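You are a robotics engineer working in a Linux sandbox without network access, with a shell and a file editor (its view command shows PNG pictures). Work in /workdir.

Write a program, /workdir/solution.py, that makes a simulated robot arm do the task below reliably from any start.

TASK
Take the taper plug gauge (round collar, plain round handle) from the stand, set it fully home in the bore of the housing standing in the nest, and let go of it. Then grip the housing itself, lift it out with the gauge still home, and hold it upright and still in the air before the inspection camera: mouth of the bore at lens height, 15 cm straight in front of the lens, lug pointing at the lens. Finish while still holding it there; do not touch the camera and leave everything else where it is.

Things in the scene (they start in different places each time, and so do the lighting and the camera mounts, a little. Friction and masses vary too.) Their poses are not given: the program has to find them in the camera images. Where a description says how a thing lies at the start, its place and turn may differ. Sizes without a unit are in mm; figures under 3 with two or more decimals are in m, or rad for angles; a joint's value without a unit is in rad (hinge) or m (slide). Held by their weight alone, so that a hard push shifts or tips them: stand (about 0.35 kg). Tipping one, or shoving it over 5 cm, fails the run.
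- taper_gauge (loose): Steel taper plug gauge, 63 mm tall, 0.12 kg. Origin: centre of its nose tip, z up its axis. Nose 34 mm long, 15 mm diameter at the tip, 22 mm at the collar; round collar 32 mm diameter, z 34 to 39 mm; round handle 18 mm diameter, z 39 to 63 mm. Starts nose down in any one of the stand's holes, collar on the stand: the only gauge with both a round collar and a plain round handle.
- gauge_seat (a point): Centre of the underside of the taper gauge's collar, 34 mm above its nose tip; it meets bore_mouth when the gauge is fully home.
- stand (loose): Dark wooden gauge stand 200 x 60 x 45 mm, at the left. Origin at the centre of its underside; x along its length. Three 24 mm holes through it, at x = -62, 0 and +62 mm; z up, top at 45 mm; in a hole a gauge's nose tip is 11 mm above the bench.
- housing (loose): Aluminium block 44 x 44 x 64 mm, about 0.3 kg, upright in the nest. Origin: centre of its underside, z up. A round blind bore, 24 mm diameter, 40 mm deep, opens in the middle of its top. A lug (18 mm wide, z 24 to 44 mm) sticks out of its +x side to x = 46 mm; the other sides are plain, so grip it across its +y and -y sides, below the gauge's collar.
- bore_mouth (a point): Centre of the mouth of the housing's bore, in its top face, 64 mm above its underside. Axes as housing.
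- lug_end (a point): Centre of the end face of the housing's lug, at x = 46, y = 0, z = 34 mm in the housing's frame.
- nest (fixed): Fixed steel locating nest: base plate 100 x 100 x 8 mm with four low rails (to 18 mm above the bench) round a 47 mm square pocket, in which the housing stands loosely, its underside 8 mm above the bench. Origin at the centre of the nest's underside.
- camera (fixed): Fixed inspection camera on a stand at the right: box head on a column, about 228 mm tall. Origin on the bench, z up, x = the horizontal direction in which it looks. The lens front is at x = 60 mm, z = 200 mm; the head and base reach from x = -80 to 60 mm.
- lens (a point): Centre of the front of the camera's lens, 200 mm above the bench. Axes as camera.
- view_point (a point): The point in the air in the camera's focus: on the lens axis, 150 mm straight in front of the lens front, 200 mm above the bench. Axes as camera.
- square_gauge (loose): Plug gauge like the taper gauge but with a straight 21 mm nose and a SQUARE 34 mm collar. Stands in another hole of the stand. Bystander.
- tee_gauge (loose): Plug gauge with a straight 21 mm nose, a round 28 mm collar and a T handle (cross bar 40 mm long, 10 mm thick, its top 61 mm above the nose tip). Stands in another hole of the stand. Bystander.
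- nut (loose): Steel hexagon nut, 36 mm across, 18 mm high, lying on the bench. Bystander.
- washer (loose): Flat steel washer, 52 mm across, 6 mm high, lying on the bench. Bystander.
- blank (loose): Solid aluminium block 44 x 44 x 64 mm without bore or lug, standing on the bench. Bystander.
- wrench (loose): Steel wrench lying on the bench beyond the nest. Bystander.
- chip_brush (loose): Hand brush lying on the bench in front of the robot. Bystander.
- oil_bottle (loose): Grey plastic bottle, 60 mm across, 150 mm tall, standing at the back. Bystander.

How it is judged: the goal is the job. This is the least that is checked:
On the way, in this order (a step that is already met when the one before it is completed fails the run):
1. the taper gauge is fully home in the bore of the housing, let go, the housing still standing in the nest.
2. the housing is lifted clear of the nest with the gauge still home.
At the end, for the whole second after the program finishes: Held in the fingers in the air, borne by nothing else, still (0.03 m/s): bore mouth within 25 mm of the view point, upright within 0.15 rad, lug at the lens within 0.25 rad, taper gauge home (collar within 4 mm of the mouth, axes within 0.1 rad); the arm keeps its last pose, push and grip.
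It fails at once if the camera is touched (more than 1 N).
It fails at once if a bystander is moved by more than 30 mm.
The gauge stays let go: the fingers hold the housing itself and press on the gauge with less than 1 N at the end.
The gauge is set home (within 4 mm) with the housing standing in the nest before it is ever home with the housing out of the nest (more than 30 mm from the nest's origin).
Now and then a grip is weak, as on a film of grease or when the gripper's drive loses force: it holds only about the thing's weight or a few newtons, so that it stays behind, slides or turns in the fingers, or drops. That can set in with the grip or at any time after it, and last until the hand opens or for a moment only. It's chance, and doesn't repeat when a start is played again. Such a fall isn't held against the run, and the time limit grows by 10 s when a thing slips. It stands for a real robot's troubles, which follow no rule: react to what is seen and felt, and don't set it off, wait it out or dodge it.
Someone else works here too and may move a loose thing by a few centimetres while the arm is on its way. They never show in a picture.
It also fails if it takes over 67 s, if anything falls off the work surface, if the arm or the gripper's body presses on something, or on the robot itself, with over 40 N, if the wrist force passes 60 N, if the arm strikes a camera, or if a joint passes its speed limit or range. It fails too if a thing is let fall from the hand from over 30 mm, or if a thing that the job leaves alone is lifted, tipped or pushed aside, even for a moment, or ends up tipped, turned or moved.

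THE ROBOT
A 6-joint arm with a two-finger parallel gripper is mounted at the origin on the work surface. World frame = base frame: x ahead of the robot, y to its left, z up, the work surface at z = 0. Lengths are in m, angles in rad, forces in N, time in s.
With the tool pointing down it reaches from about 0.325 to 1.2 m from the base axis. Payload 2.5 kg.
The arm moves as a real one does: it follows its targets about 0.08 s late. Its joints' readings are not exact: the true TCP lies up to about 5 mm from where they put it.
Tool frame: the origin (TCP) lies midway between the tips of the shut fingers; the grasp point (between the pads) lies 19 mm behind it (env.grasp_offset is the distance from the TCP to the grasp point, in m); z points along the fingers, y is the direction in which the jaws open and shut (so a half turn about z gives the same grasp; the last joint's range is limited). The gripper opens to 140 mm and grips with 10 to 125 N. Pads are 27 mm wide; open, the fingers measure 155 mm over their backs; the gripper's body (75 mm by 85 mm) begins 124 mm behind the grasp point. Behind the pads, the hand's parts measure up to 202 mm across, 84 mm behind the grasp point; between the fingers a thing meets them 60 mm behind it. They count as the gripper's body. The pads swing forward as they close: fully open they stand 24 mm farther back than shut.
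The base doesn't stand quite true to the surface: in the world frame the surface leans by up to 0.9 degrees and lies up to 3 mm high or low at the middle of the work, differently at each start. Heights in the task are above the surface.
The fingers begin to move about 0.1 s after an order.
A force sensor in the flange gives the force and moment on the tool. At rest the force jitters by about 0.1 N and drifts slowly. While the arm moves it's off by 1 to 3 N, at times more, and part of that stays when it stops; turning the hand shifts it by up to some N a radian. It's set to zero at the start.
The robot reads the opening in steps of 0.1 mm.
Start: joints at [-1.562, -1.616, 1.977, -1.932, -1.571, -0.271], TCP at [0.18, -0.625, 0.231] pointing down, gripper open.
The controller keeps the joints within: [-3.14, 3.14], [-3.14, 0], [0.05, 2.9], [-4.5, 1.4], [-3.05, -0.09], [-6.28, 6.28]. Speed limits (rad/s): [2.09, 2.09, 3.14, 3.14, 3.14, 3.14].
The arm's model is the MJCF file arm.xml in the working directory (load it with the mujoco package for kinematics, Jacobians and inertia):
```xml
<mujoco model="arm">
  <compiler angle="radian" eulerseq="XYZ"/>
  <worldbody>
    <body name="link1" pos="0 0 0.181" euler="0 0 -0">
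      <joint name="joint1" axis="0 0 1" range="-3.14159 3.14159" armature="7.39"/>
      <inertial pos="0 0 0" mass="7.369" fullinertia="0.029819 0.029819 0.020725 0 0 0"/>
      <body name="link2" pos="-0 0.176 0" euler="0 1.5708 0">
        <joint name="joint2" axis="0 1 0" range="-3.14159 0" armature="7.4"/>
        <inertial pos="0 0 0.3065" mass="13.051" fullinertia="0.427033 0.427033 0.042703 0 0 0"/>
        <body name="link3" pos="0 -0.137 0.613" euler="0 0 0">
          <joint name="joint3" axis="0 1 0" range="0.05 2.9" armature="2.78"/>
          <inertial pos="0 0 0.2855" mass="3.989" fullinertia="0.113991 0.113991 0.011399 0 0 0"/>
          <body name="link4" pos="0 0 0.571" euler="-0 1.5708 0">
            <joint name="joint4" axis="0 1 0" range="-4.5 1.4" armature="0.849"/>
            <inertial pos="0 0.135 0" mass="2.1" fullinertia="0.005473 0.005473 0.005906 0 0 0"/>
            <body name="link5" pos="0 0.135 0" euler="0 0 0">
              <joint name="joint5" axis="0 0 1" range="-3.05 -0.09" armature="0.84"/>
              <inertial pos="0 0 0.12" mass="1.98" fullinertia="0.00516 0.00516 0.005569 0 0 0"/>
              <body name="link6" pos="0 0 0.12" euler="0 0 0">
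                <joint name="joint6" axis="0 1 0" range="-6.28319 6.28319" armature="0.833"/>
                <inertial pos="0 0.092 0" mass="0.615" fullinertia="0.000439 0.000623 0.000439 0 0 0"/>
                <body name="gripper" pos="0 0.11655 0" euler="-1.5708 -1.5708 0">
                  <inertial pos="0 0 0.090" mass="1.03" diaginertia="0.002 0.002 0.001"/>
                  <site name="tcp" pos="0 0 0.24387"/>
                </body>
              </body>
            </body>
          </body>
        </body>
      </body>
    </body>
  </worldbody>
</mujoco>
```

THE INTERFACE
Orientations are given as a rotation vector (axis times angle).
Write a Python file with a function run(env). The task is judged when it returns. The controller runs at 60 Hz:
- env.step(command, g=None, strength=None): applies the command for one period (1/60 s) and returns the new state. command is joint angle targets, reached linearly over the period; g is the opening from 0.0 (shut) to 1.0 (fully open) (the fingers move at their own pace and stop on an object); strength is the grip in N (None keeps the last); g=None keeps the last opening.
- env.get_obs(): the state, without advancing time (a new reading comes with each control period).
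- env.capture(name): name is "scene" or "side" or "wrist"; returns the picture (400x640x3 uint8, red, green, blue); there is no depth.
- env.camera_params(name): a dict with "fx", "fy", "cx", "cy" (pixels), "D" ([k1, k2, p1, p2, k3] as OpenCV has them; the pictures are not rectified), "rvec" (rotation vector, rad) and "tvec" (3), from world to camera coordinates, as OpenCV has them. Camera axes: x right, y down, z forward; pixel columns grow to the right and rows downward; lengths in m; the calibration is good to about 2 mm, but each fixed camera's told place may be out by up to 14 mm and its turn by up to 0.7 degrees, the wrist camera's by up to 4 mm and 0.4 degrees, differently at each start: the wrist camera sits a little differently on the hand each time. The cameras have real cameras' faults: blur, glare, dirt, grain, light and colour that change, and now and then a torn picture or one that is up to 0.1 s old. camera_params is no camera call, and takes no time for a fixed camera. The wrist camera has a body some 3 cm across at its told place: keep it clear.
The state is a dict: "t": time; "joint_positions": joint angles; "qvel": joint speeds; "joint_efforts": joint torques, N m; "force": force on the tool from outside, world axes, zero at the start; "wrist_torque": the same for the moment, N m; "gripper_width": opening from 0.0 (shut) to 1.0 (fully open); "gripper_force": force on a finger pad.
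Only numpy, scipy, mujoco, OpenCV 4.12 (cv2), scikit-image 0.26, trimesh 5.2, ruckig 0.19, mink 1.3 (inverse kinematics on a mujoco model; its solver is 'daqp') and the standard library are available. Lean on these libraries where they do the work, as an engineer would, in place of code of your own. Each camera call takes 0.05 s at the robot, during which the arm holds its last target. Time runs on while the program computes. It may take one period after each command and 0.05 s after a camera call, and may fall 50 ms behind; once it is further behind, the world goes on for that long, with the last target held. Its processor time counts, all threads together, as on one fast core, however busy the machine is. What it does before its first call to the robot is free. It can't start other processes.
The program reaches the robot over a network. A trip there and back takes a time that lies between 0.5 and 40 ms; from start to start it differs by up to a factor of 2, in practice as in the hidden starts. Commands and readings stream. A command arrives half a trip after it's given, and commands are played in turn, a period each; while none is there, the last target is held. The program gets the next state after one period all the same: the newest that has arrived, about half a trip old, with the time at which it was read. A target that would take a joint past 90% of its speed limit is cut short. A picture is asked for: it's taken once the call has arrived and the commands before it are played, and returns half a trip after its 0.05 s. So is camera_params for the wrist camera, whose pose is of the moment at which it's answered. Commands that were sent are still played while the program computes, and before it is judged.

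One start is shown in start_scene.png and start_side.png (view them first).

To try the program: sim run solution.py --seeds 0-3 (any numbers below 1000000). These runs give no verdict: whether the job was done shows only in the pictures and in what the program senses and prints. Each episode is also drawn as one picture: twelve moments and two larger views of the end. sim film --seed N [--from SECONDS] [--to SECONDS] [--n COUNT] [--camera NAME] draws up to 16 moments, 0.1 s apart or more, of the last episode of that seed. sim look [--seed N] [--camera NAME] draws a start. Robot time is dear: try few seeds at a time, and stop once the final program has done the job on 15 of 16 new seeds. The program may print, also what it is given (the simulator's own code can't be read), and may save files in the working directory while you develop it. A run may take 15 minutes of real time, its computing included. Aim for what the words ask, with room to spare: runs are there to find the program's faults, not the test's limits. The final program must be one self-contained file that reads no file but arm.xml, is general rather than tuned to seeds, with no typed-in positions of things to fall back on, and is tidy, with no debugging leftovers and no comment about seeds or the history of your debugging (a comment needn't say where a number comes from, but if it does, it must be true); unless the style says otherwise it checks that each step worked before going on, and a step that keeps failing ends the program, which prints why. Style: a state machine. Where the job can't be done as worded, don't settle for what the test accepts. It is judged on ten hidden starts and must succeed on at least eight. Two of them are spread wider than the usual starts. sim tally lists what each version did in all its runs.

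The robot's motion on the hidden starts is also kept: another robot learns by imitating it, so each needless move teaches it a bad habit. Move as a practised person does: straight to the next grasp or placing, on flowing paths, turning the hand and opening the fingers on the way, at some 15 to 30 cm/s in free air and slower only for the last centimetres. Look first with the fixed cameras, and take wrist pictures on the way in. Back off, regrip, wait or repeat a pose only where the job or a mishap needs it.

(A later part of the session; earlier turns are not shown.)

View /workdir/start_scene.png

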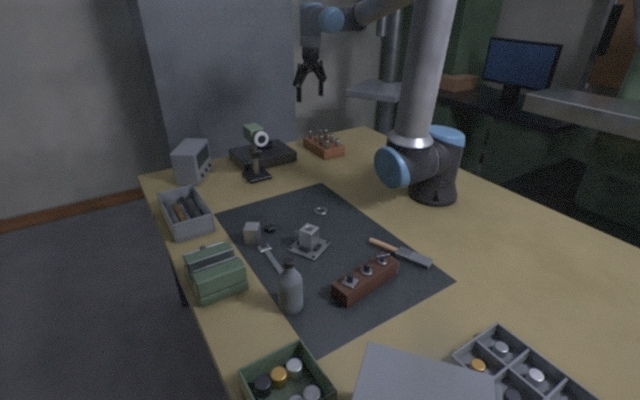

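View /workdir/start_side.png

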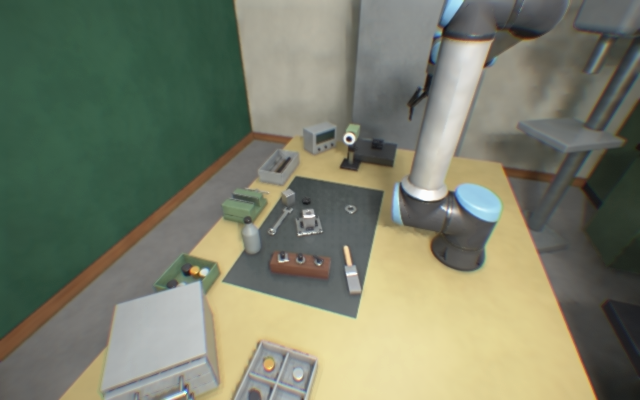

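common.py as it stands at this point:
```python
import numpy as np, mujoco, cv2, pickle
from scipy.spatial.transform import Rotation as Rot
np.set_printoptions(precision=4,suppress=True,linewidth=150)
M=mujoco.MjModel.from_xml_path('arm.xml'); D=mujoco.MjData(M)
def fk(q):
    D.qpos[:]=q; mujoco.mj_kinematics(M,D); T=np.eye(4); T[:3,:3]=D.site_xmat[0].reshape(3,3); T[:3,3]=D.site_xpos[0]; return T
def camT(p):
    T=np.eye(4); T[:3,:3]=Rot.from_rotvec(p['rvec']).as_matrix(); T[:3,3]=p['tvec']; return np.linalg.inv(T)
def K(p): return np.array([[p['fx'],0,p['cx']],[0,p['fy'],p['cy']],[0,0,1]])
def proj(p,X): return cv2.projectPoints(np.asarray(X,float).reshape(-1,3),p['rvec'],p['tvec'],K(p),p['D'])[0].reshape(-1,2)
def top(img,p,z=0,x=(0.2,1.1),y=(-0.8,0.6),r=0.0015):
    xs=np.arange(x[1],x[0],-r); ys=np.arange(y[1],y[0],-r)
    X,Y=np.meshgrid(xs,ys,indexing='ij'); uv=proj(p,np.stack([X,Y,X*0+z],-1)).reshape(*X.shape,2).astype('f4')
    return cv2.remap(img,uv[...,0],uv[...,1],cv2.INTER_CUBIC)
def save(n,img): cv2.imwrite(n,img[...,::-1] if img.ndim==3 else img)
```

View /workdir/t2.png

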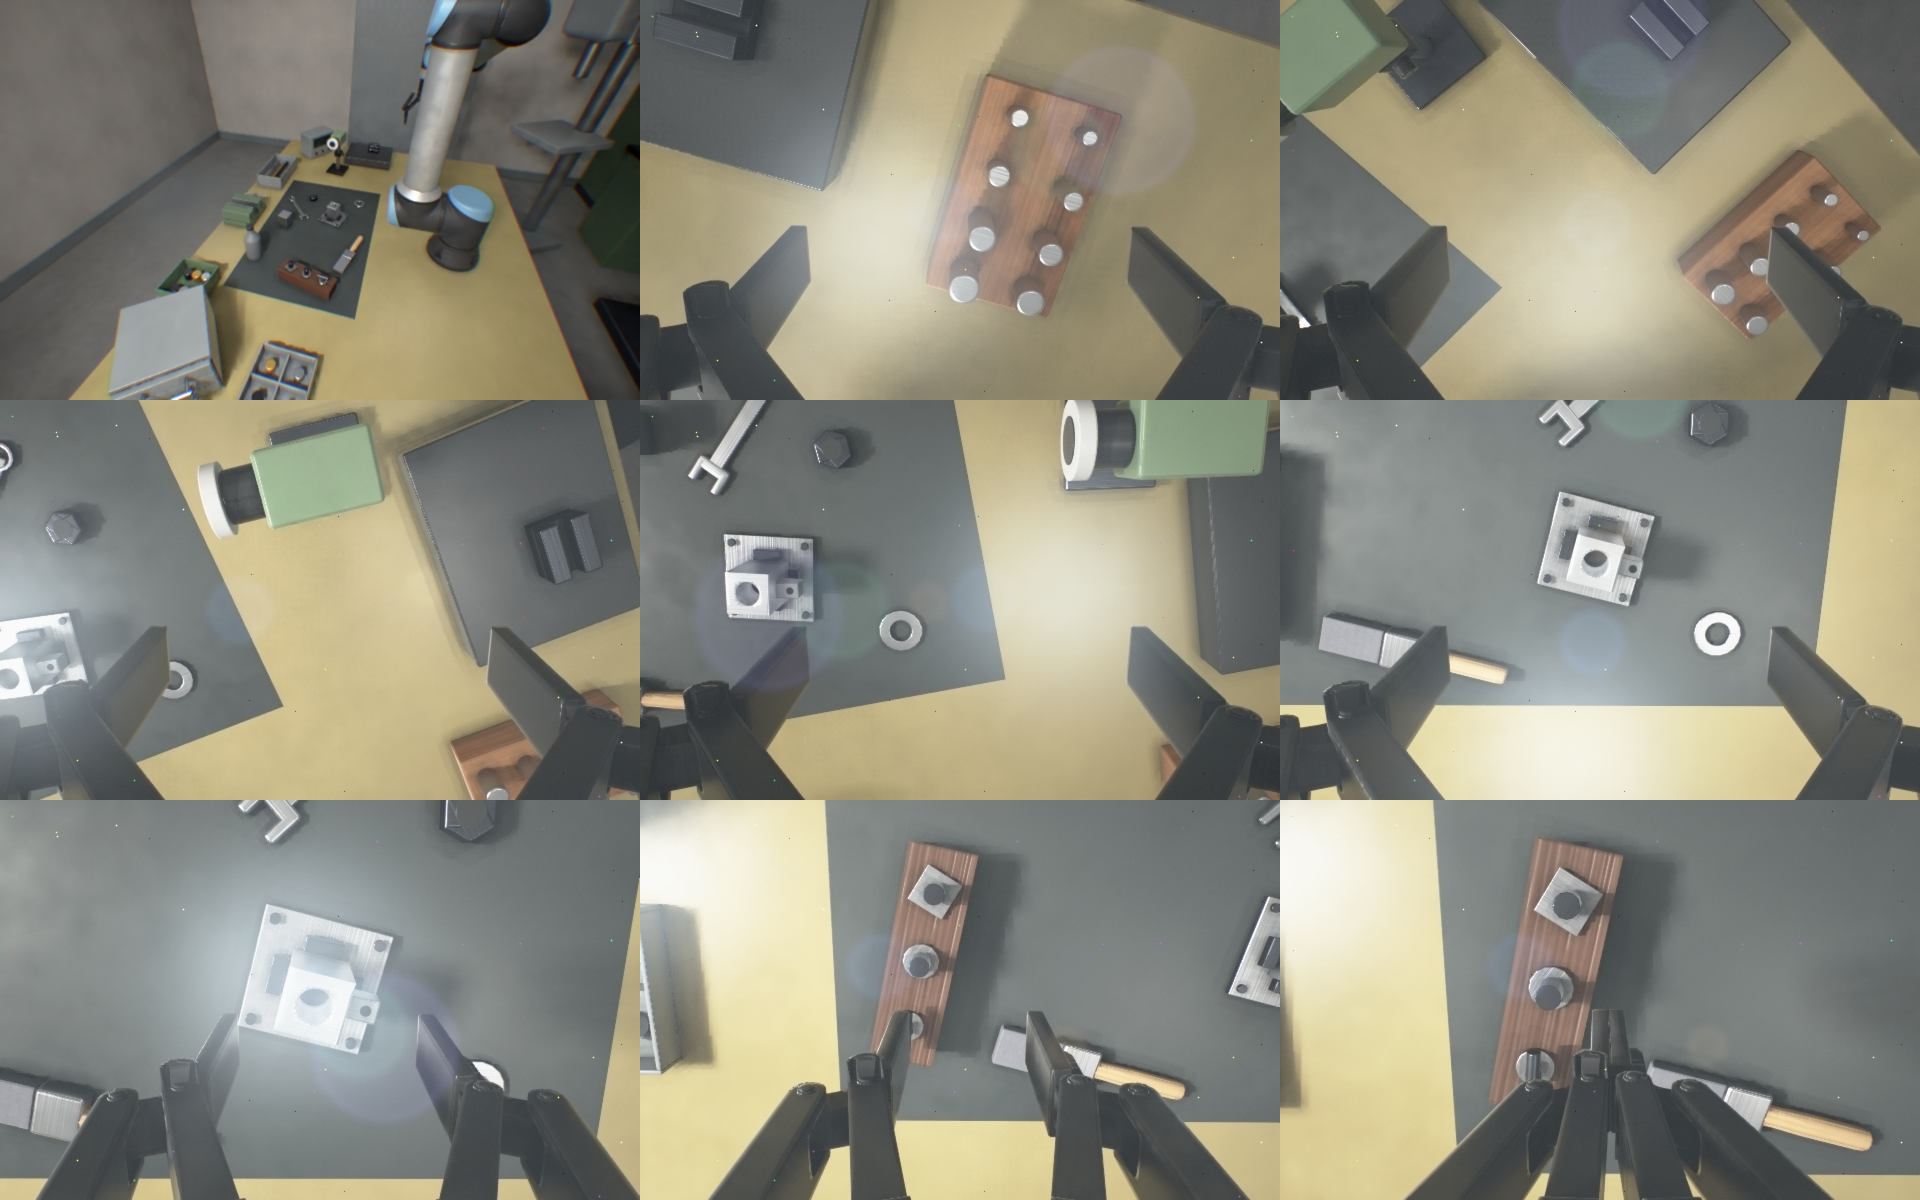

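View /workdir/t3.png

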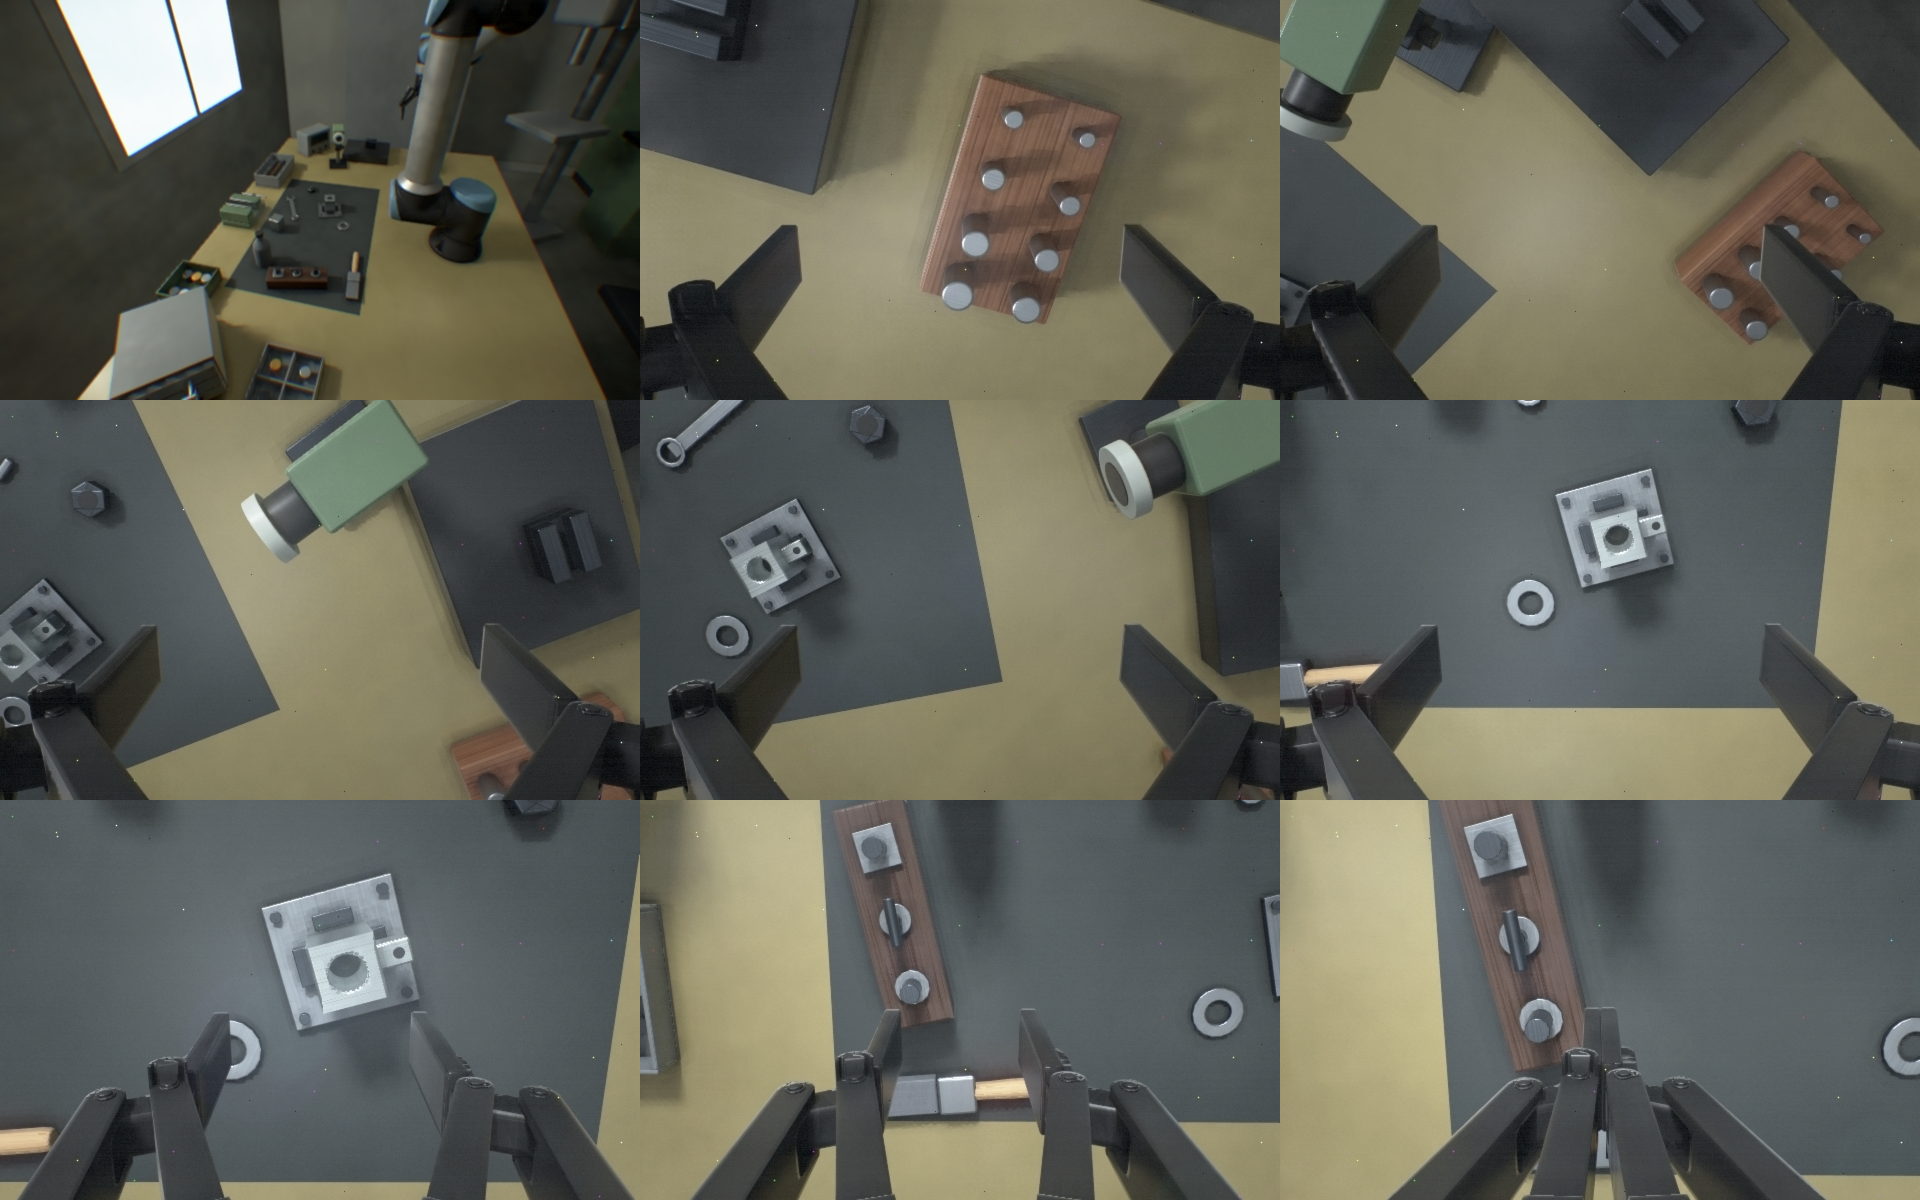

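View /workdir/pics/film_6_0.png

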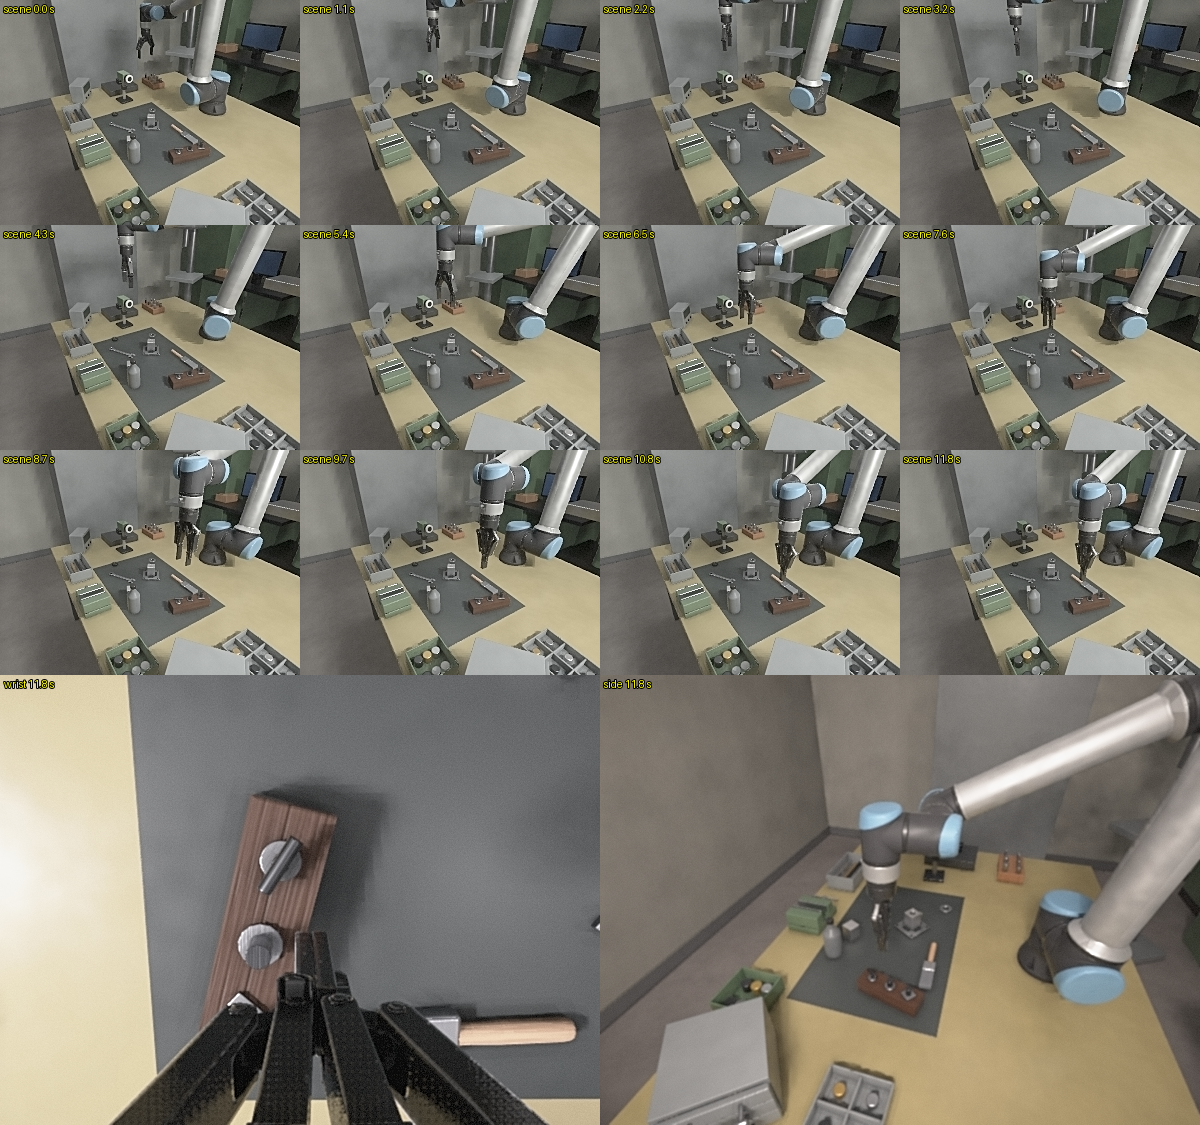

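```bash
cd /workdir; python - <<'E'
from common import *
S=[pickle.load(open(f'data/p1_{i}.pkl','rb'))[0] for i in range(4)]
def crop(im,x,y,w,h,k): return cv2.resize(im[y:y+h,x:x+w],None,fx=k,fy=k,interpolation=cv2.INTER_CUBIC)
r1=np.hstack([crop(S[0][4][1],140,0,240,150,4),crop(S[3][4][1],220,10,240,150,4)])
r2=np.hstack([crop(S[0][3][1],0,0,240,150,4),crop(S[1][3][1],10,50,240,225,4)[:600]])
r3=np.hstack([crop(S[0][2][1],70,210,120,120,4),crop(S[0][2][1],470,210,120,120,4),crop(S[3][7][1],250,60,192,192,2.5),crop(S[0][7][1],20,80,192,192,2.5)])
save('t.png',np.vstack([r1,r2,r3]))
# finger model check
T=fk(S[0][2][3]['joint_positions']); p=S[0][2][2]
for sy in (-1,1):
  for pt in [(13.5,70,-24),(-13.5,70,-24),(13.5,77.5,-24),(13.5,77.5,-89),(-13.5,70,-89)]:
    print(pt,sy,proj(p,(T@np.r_[pt[0]/1e3,sy*pt[1]/1e3,pt[2]/1e3,1])[:3]))
E
```

View /workdir/t.png

```text
(13.5, 70, -24) -1 [[164.4786 217.5106]]
(-13.5, 70, -24) -1 [[169.2239 275.2487]]
(13.5, 77.5, -24) -1 [[147.0249 217.5295]]
(13.5, 77.5, -89) -1 [[ 74.9815 288.2916]]
(-13.5, 70, -89) -1 [[109.3532 366.4548]]
(13.5, 70, -24) 1 [[490.2283 217.1585]]
(-13.5, 70, -24) 1 [[484.9275 274.8987]]
(13.5, 77.5, -24) 1 [[507.6763 217.1396]]
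(13.5, 77.5, -89) 1 [[589.2225 287.7184]]
(-13.5, 70, -89) 1 [[553.669  365.9429]]
```

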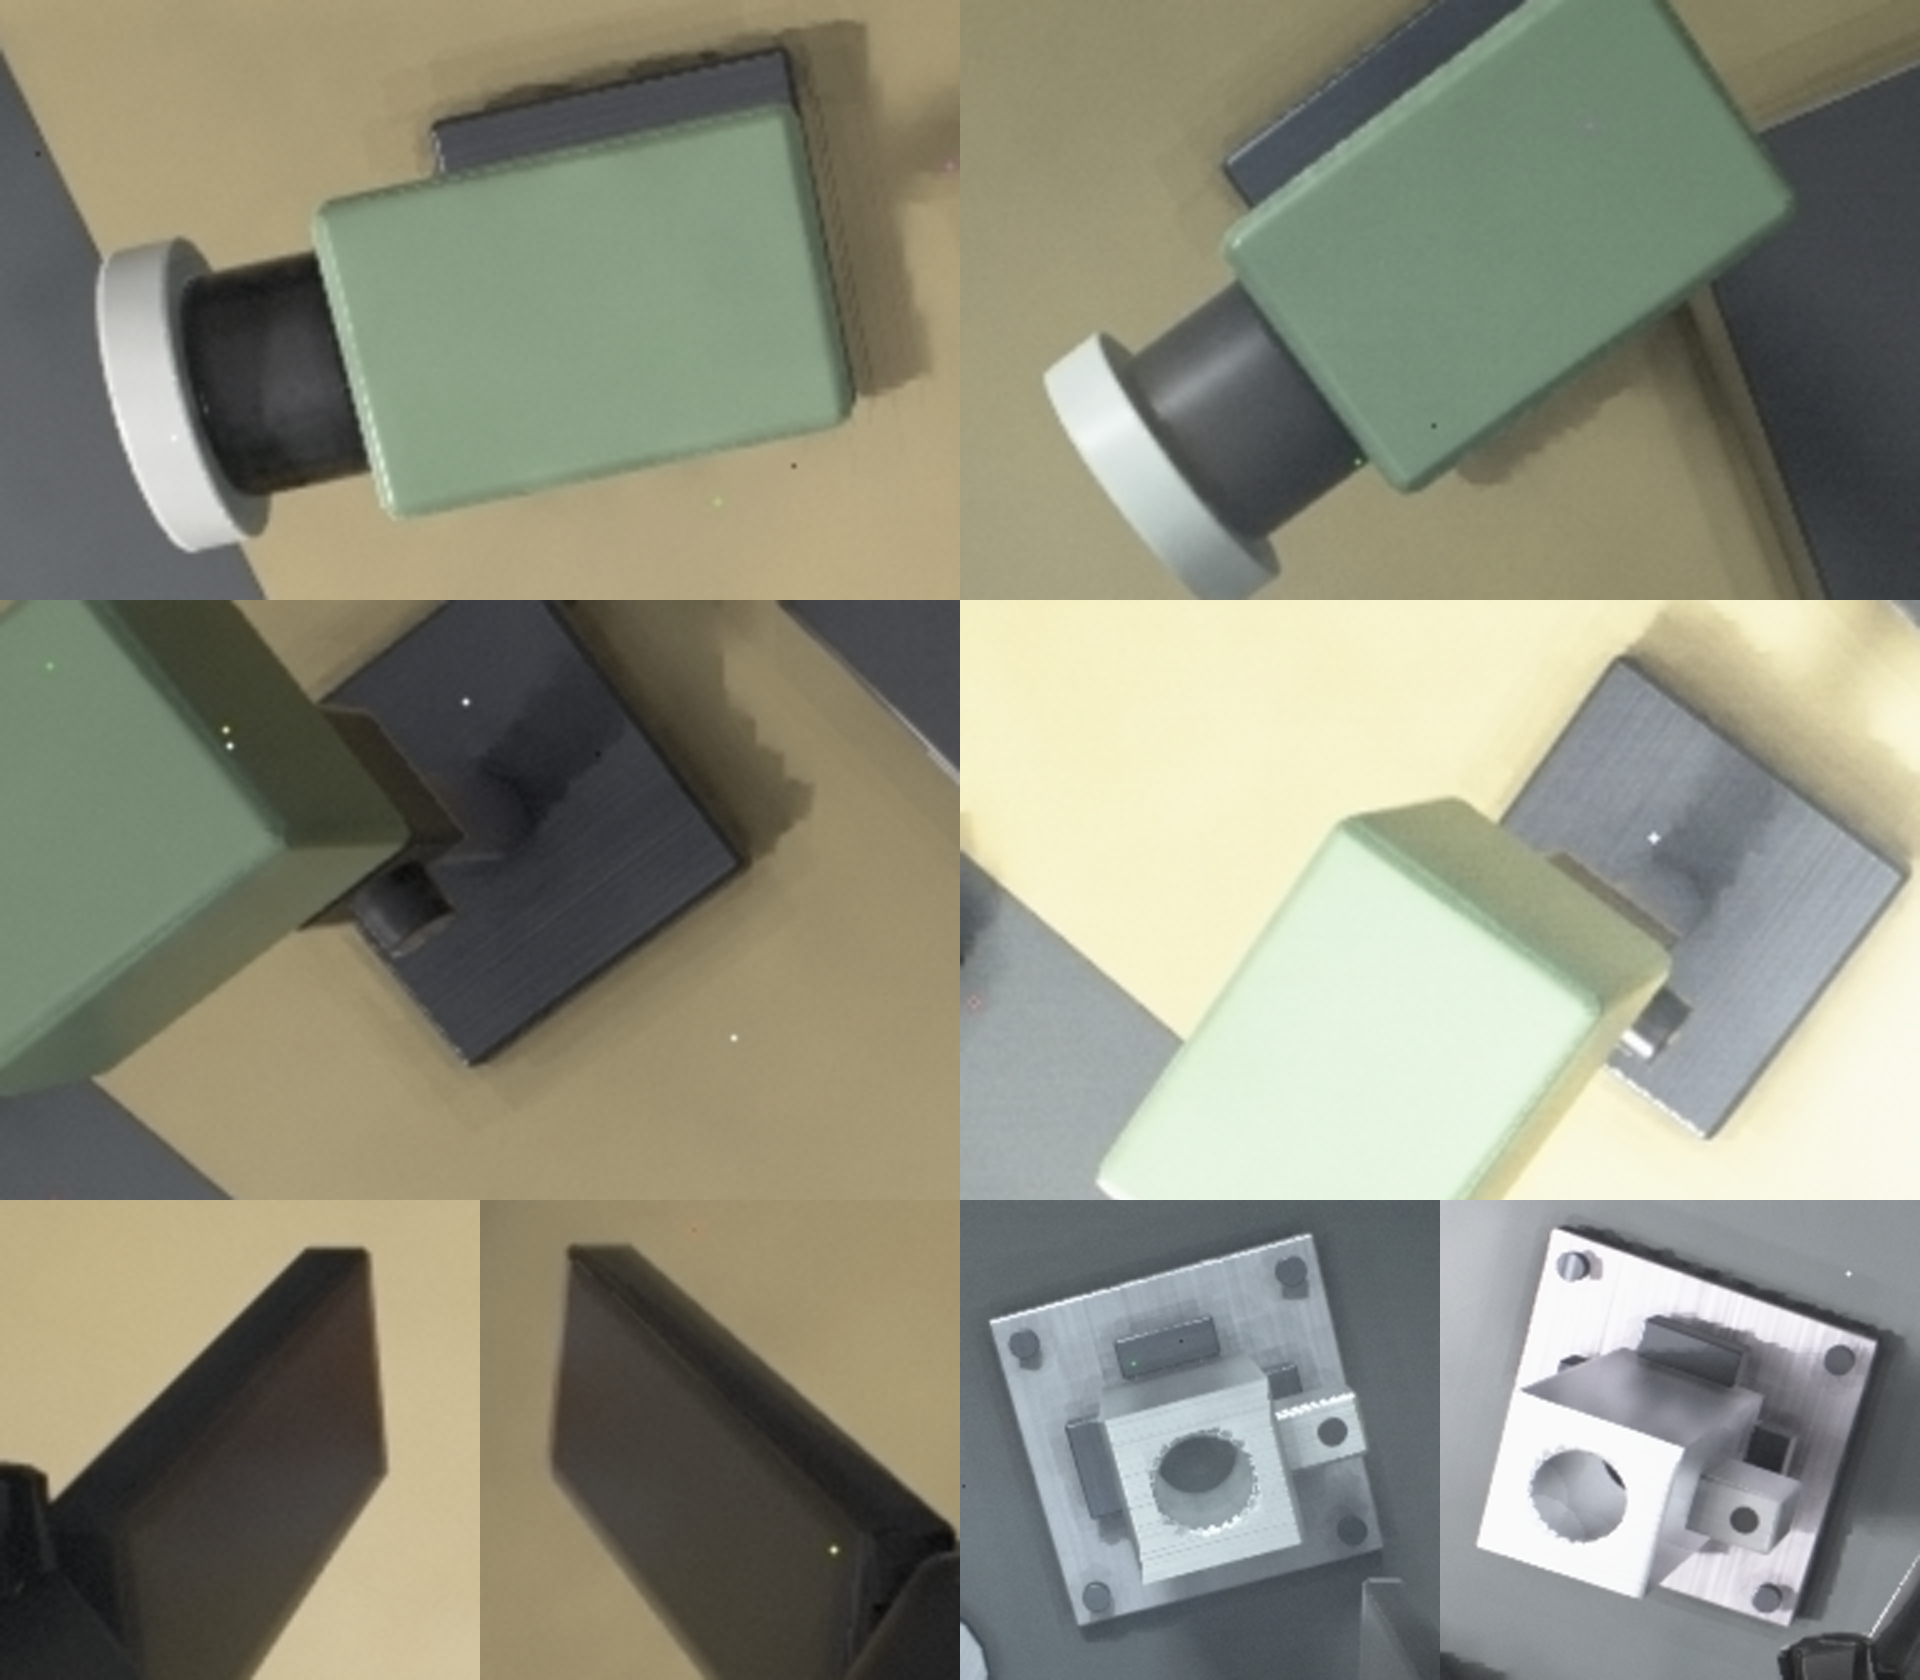

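```bash
cd /workdir; python - <<'E'
from common import *
S=[pickle.load(open(f'data/p1_{i}.pkl','rb'))[0] for i in range(4)]
def bp(p,uv,z):
    T=camT(p); d=T[:3,:3]@np.array([(uv[0]-p['cx'])/p['fx'],(uv[1]-p['cy'])/p['fy'],1]); return (T[:3,3]+d*(z-T[2,3])/d[2])[:2]*1e3
def rel(P,o,a): c,s=np.cos(a),np.sin(a); return (np.array(P)-o)@np.array([[c,-s],[s,c]])
p=S[0][4][2]; f=lambda u,v,z: bp(p,(140+u/4-.375,v/4-.375),z)
H=np.array([f(*x,.226) for x in [(310,205),(792,98),(858,414),(390,522)]]); o=H.mean(0); d=H[0]-H[1]+H[3]-H[2]; a=np.arctan2(d[1],d[0]); print(o,a,rel(H,o,a))
print(rel([f(*x,.2) for x in [(105,258),(180,238),(195,550),(255,537),(205,275),(315,252),(255,493),(370,470)]],o,a))
print('base',rel([f(*x,.012) for x in [(432,125),(785,48)]],o,a))
p=S[0][3][2]; f=lambda u,v,z: bp(p,(u/4-.375,(v-600)/4-.375),z)
print('base',rel([f(*x,.012) for x in [(740,862),(470,1063),(320,703)]],o,a))
p=S[3][7][2]; f=lambda u,v,z: bp(p,(250+(u-960)/2.5-.3,60+(v-1200)/2.5-.3),z)
H=np.array([f(*x,.008) for x in [(1311,1235),(1383,1548),(1080,1624),(990,1322)]]); o=H.mean(0); d=H[0]-H[3]+H[1]-H[2]; a=np.arctan2(d[1],d[0]); print(o,a,rel(H,o,a))
print('bolts',rel([f(*x,.011) for x in [(1291,1272),(1352,1529),(1098,1597),(1024,1344)]],o,a))
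print('rail',rel([f(*x,.018) for x in [(1114,1340),(1211,1316),(1220,1354),(1123,1378),(1066,1424),(1090,1518)]],o,a))
print('lug',rel([f(*x,.052) for x in [(1332,1431),(1347,1431),(1354,1398),(1366,1452)]],o,a))
print('top',rel([f(*x,.072) for x in [(1107,1418),(1266,1382),(1301,1543),(1143,1583)]],o,a))
E
```

```text
[ 569.7964 -452.4076] 1.3878474718246383 [[ 40.9467 -27.214 ]
 [-41.0446 -26.5219]
 [-41.4341  26.5219]
 [ 41.532   27.214 ]]
[[ 84.5428 -27.3954]
 [ 70.3187 -27.8446]
 [ 83.5851  27.4854]
 [ 71.9315  27.5474]
 [ 67.7321 -20.5964]
 [ 47.2048 -20.2052]
 [ 69.6806  19.5762]
 [ 47.6742  20.0631]]
base [[ 44.0801 -49.5262]
 [-52.9666 -48.2428]]
base [[-51.9642  46.7159]
 [ 44.8624  45.5213]
 [ 13.663  -51.1158]]
[506.3984 -94.9153] -1.3111387899529892 [[ 48.6907  49.5003]
 [ 49.2003 -49.5003]
 [-48.7335 -49.3769]
 [-49.1574  49.3769]]
bolts [[ 40.3079  40.9191]
 [ 40.8481 -40.0058]
 [-40.5109 -41.1524]
 [-40.8661  40.7922]]
rail [[-14.5011  35.9059]
 [ 14.3799  35.379 ]
 [ 14.2555  24.0153]
 [-14.8503  24.491 ]
 [-34.6533  15.6023]
 [-35.4357 -14.0015]]
lug [[36.9517  1.4495]
 [40.8293  0.4149]
 [44.5438  8.6716]
 [44.5285 -6.5229]]
top [[-18.9857  23.9997]
 [ 21.5486  22.5901]
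 [ 20.622  -20.3359]
 [-21.337  -20.3241]]
```

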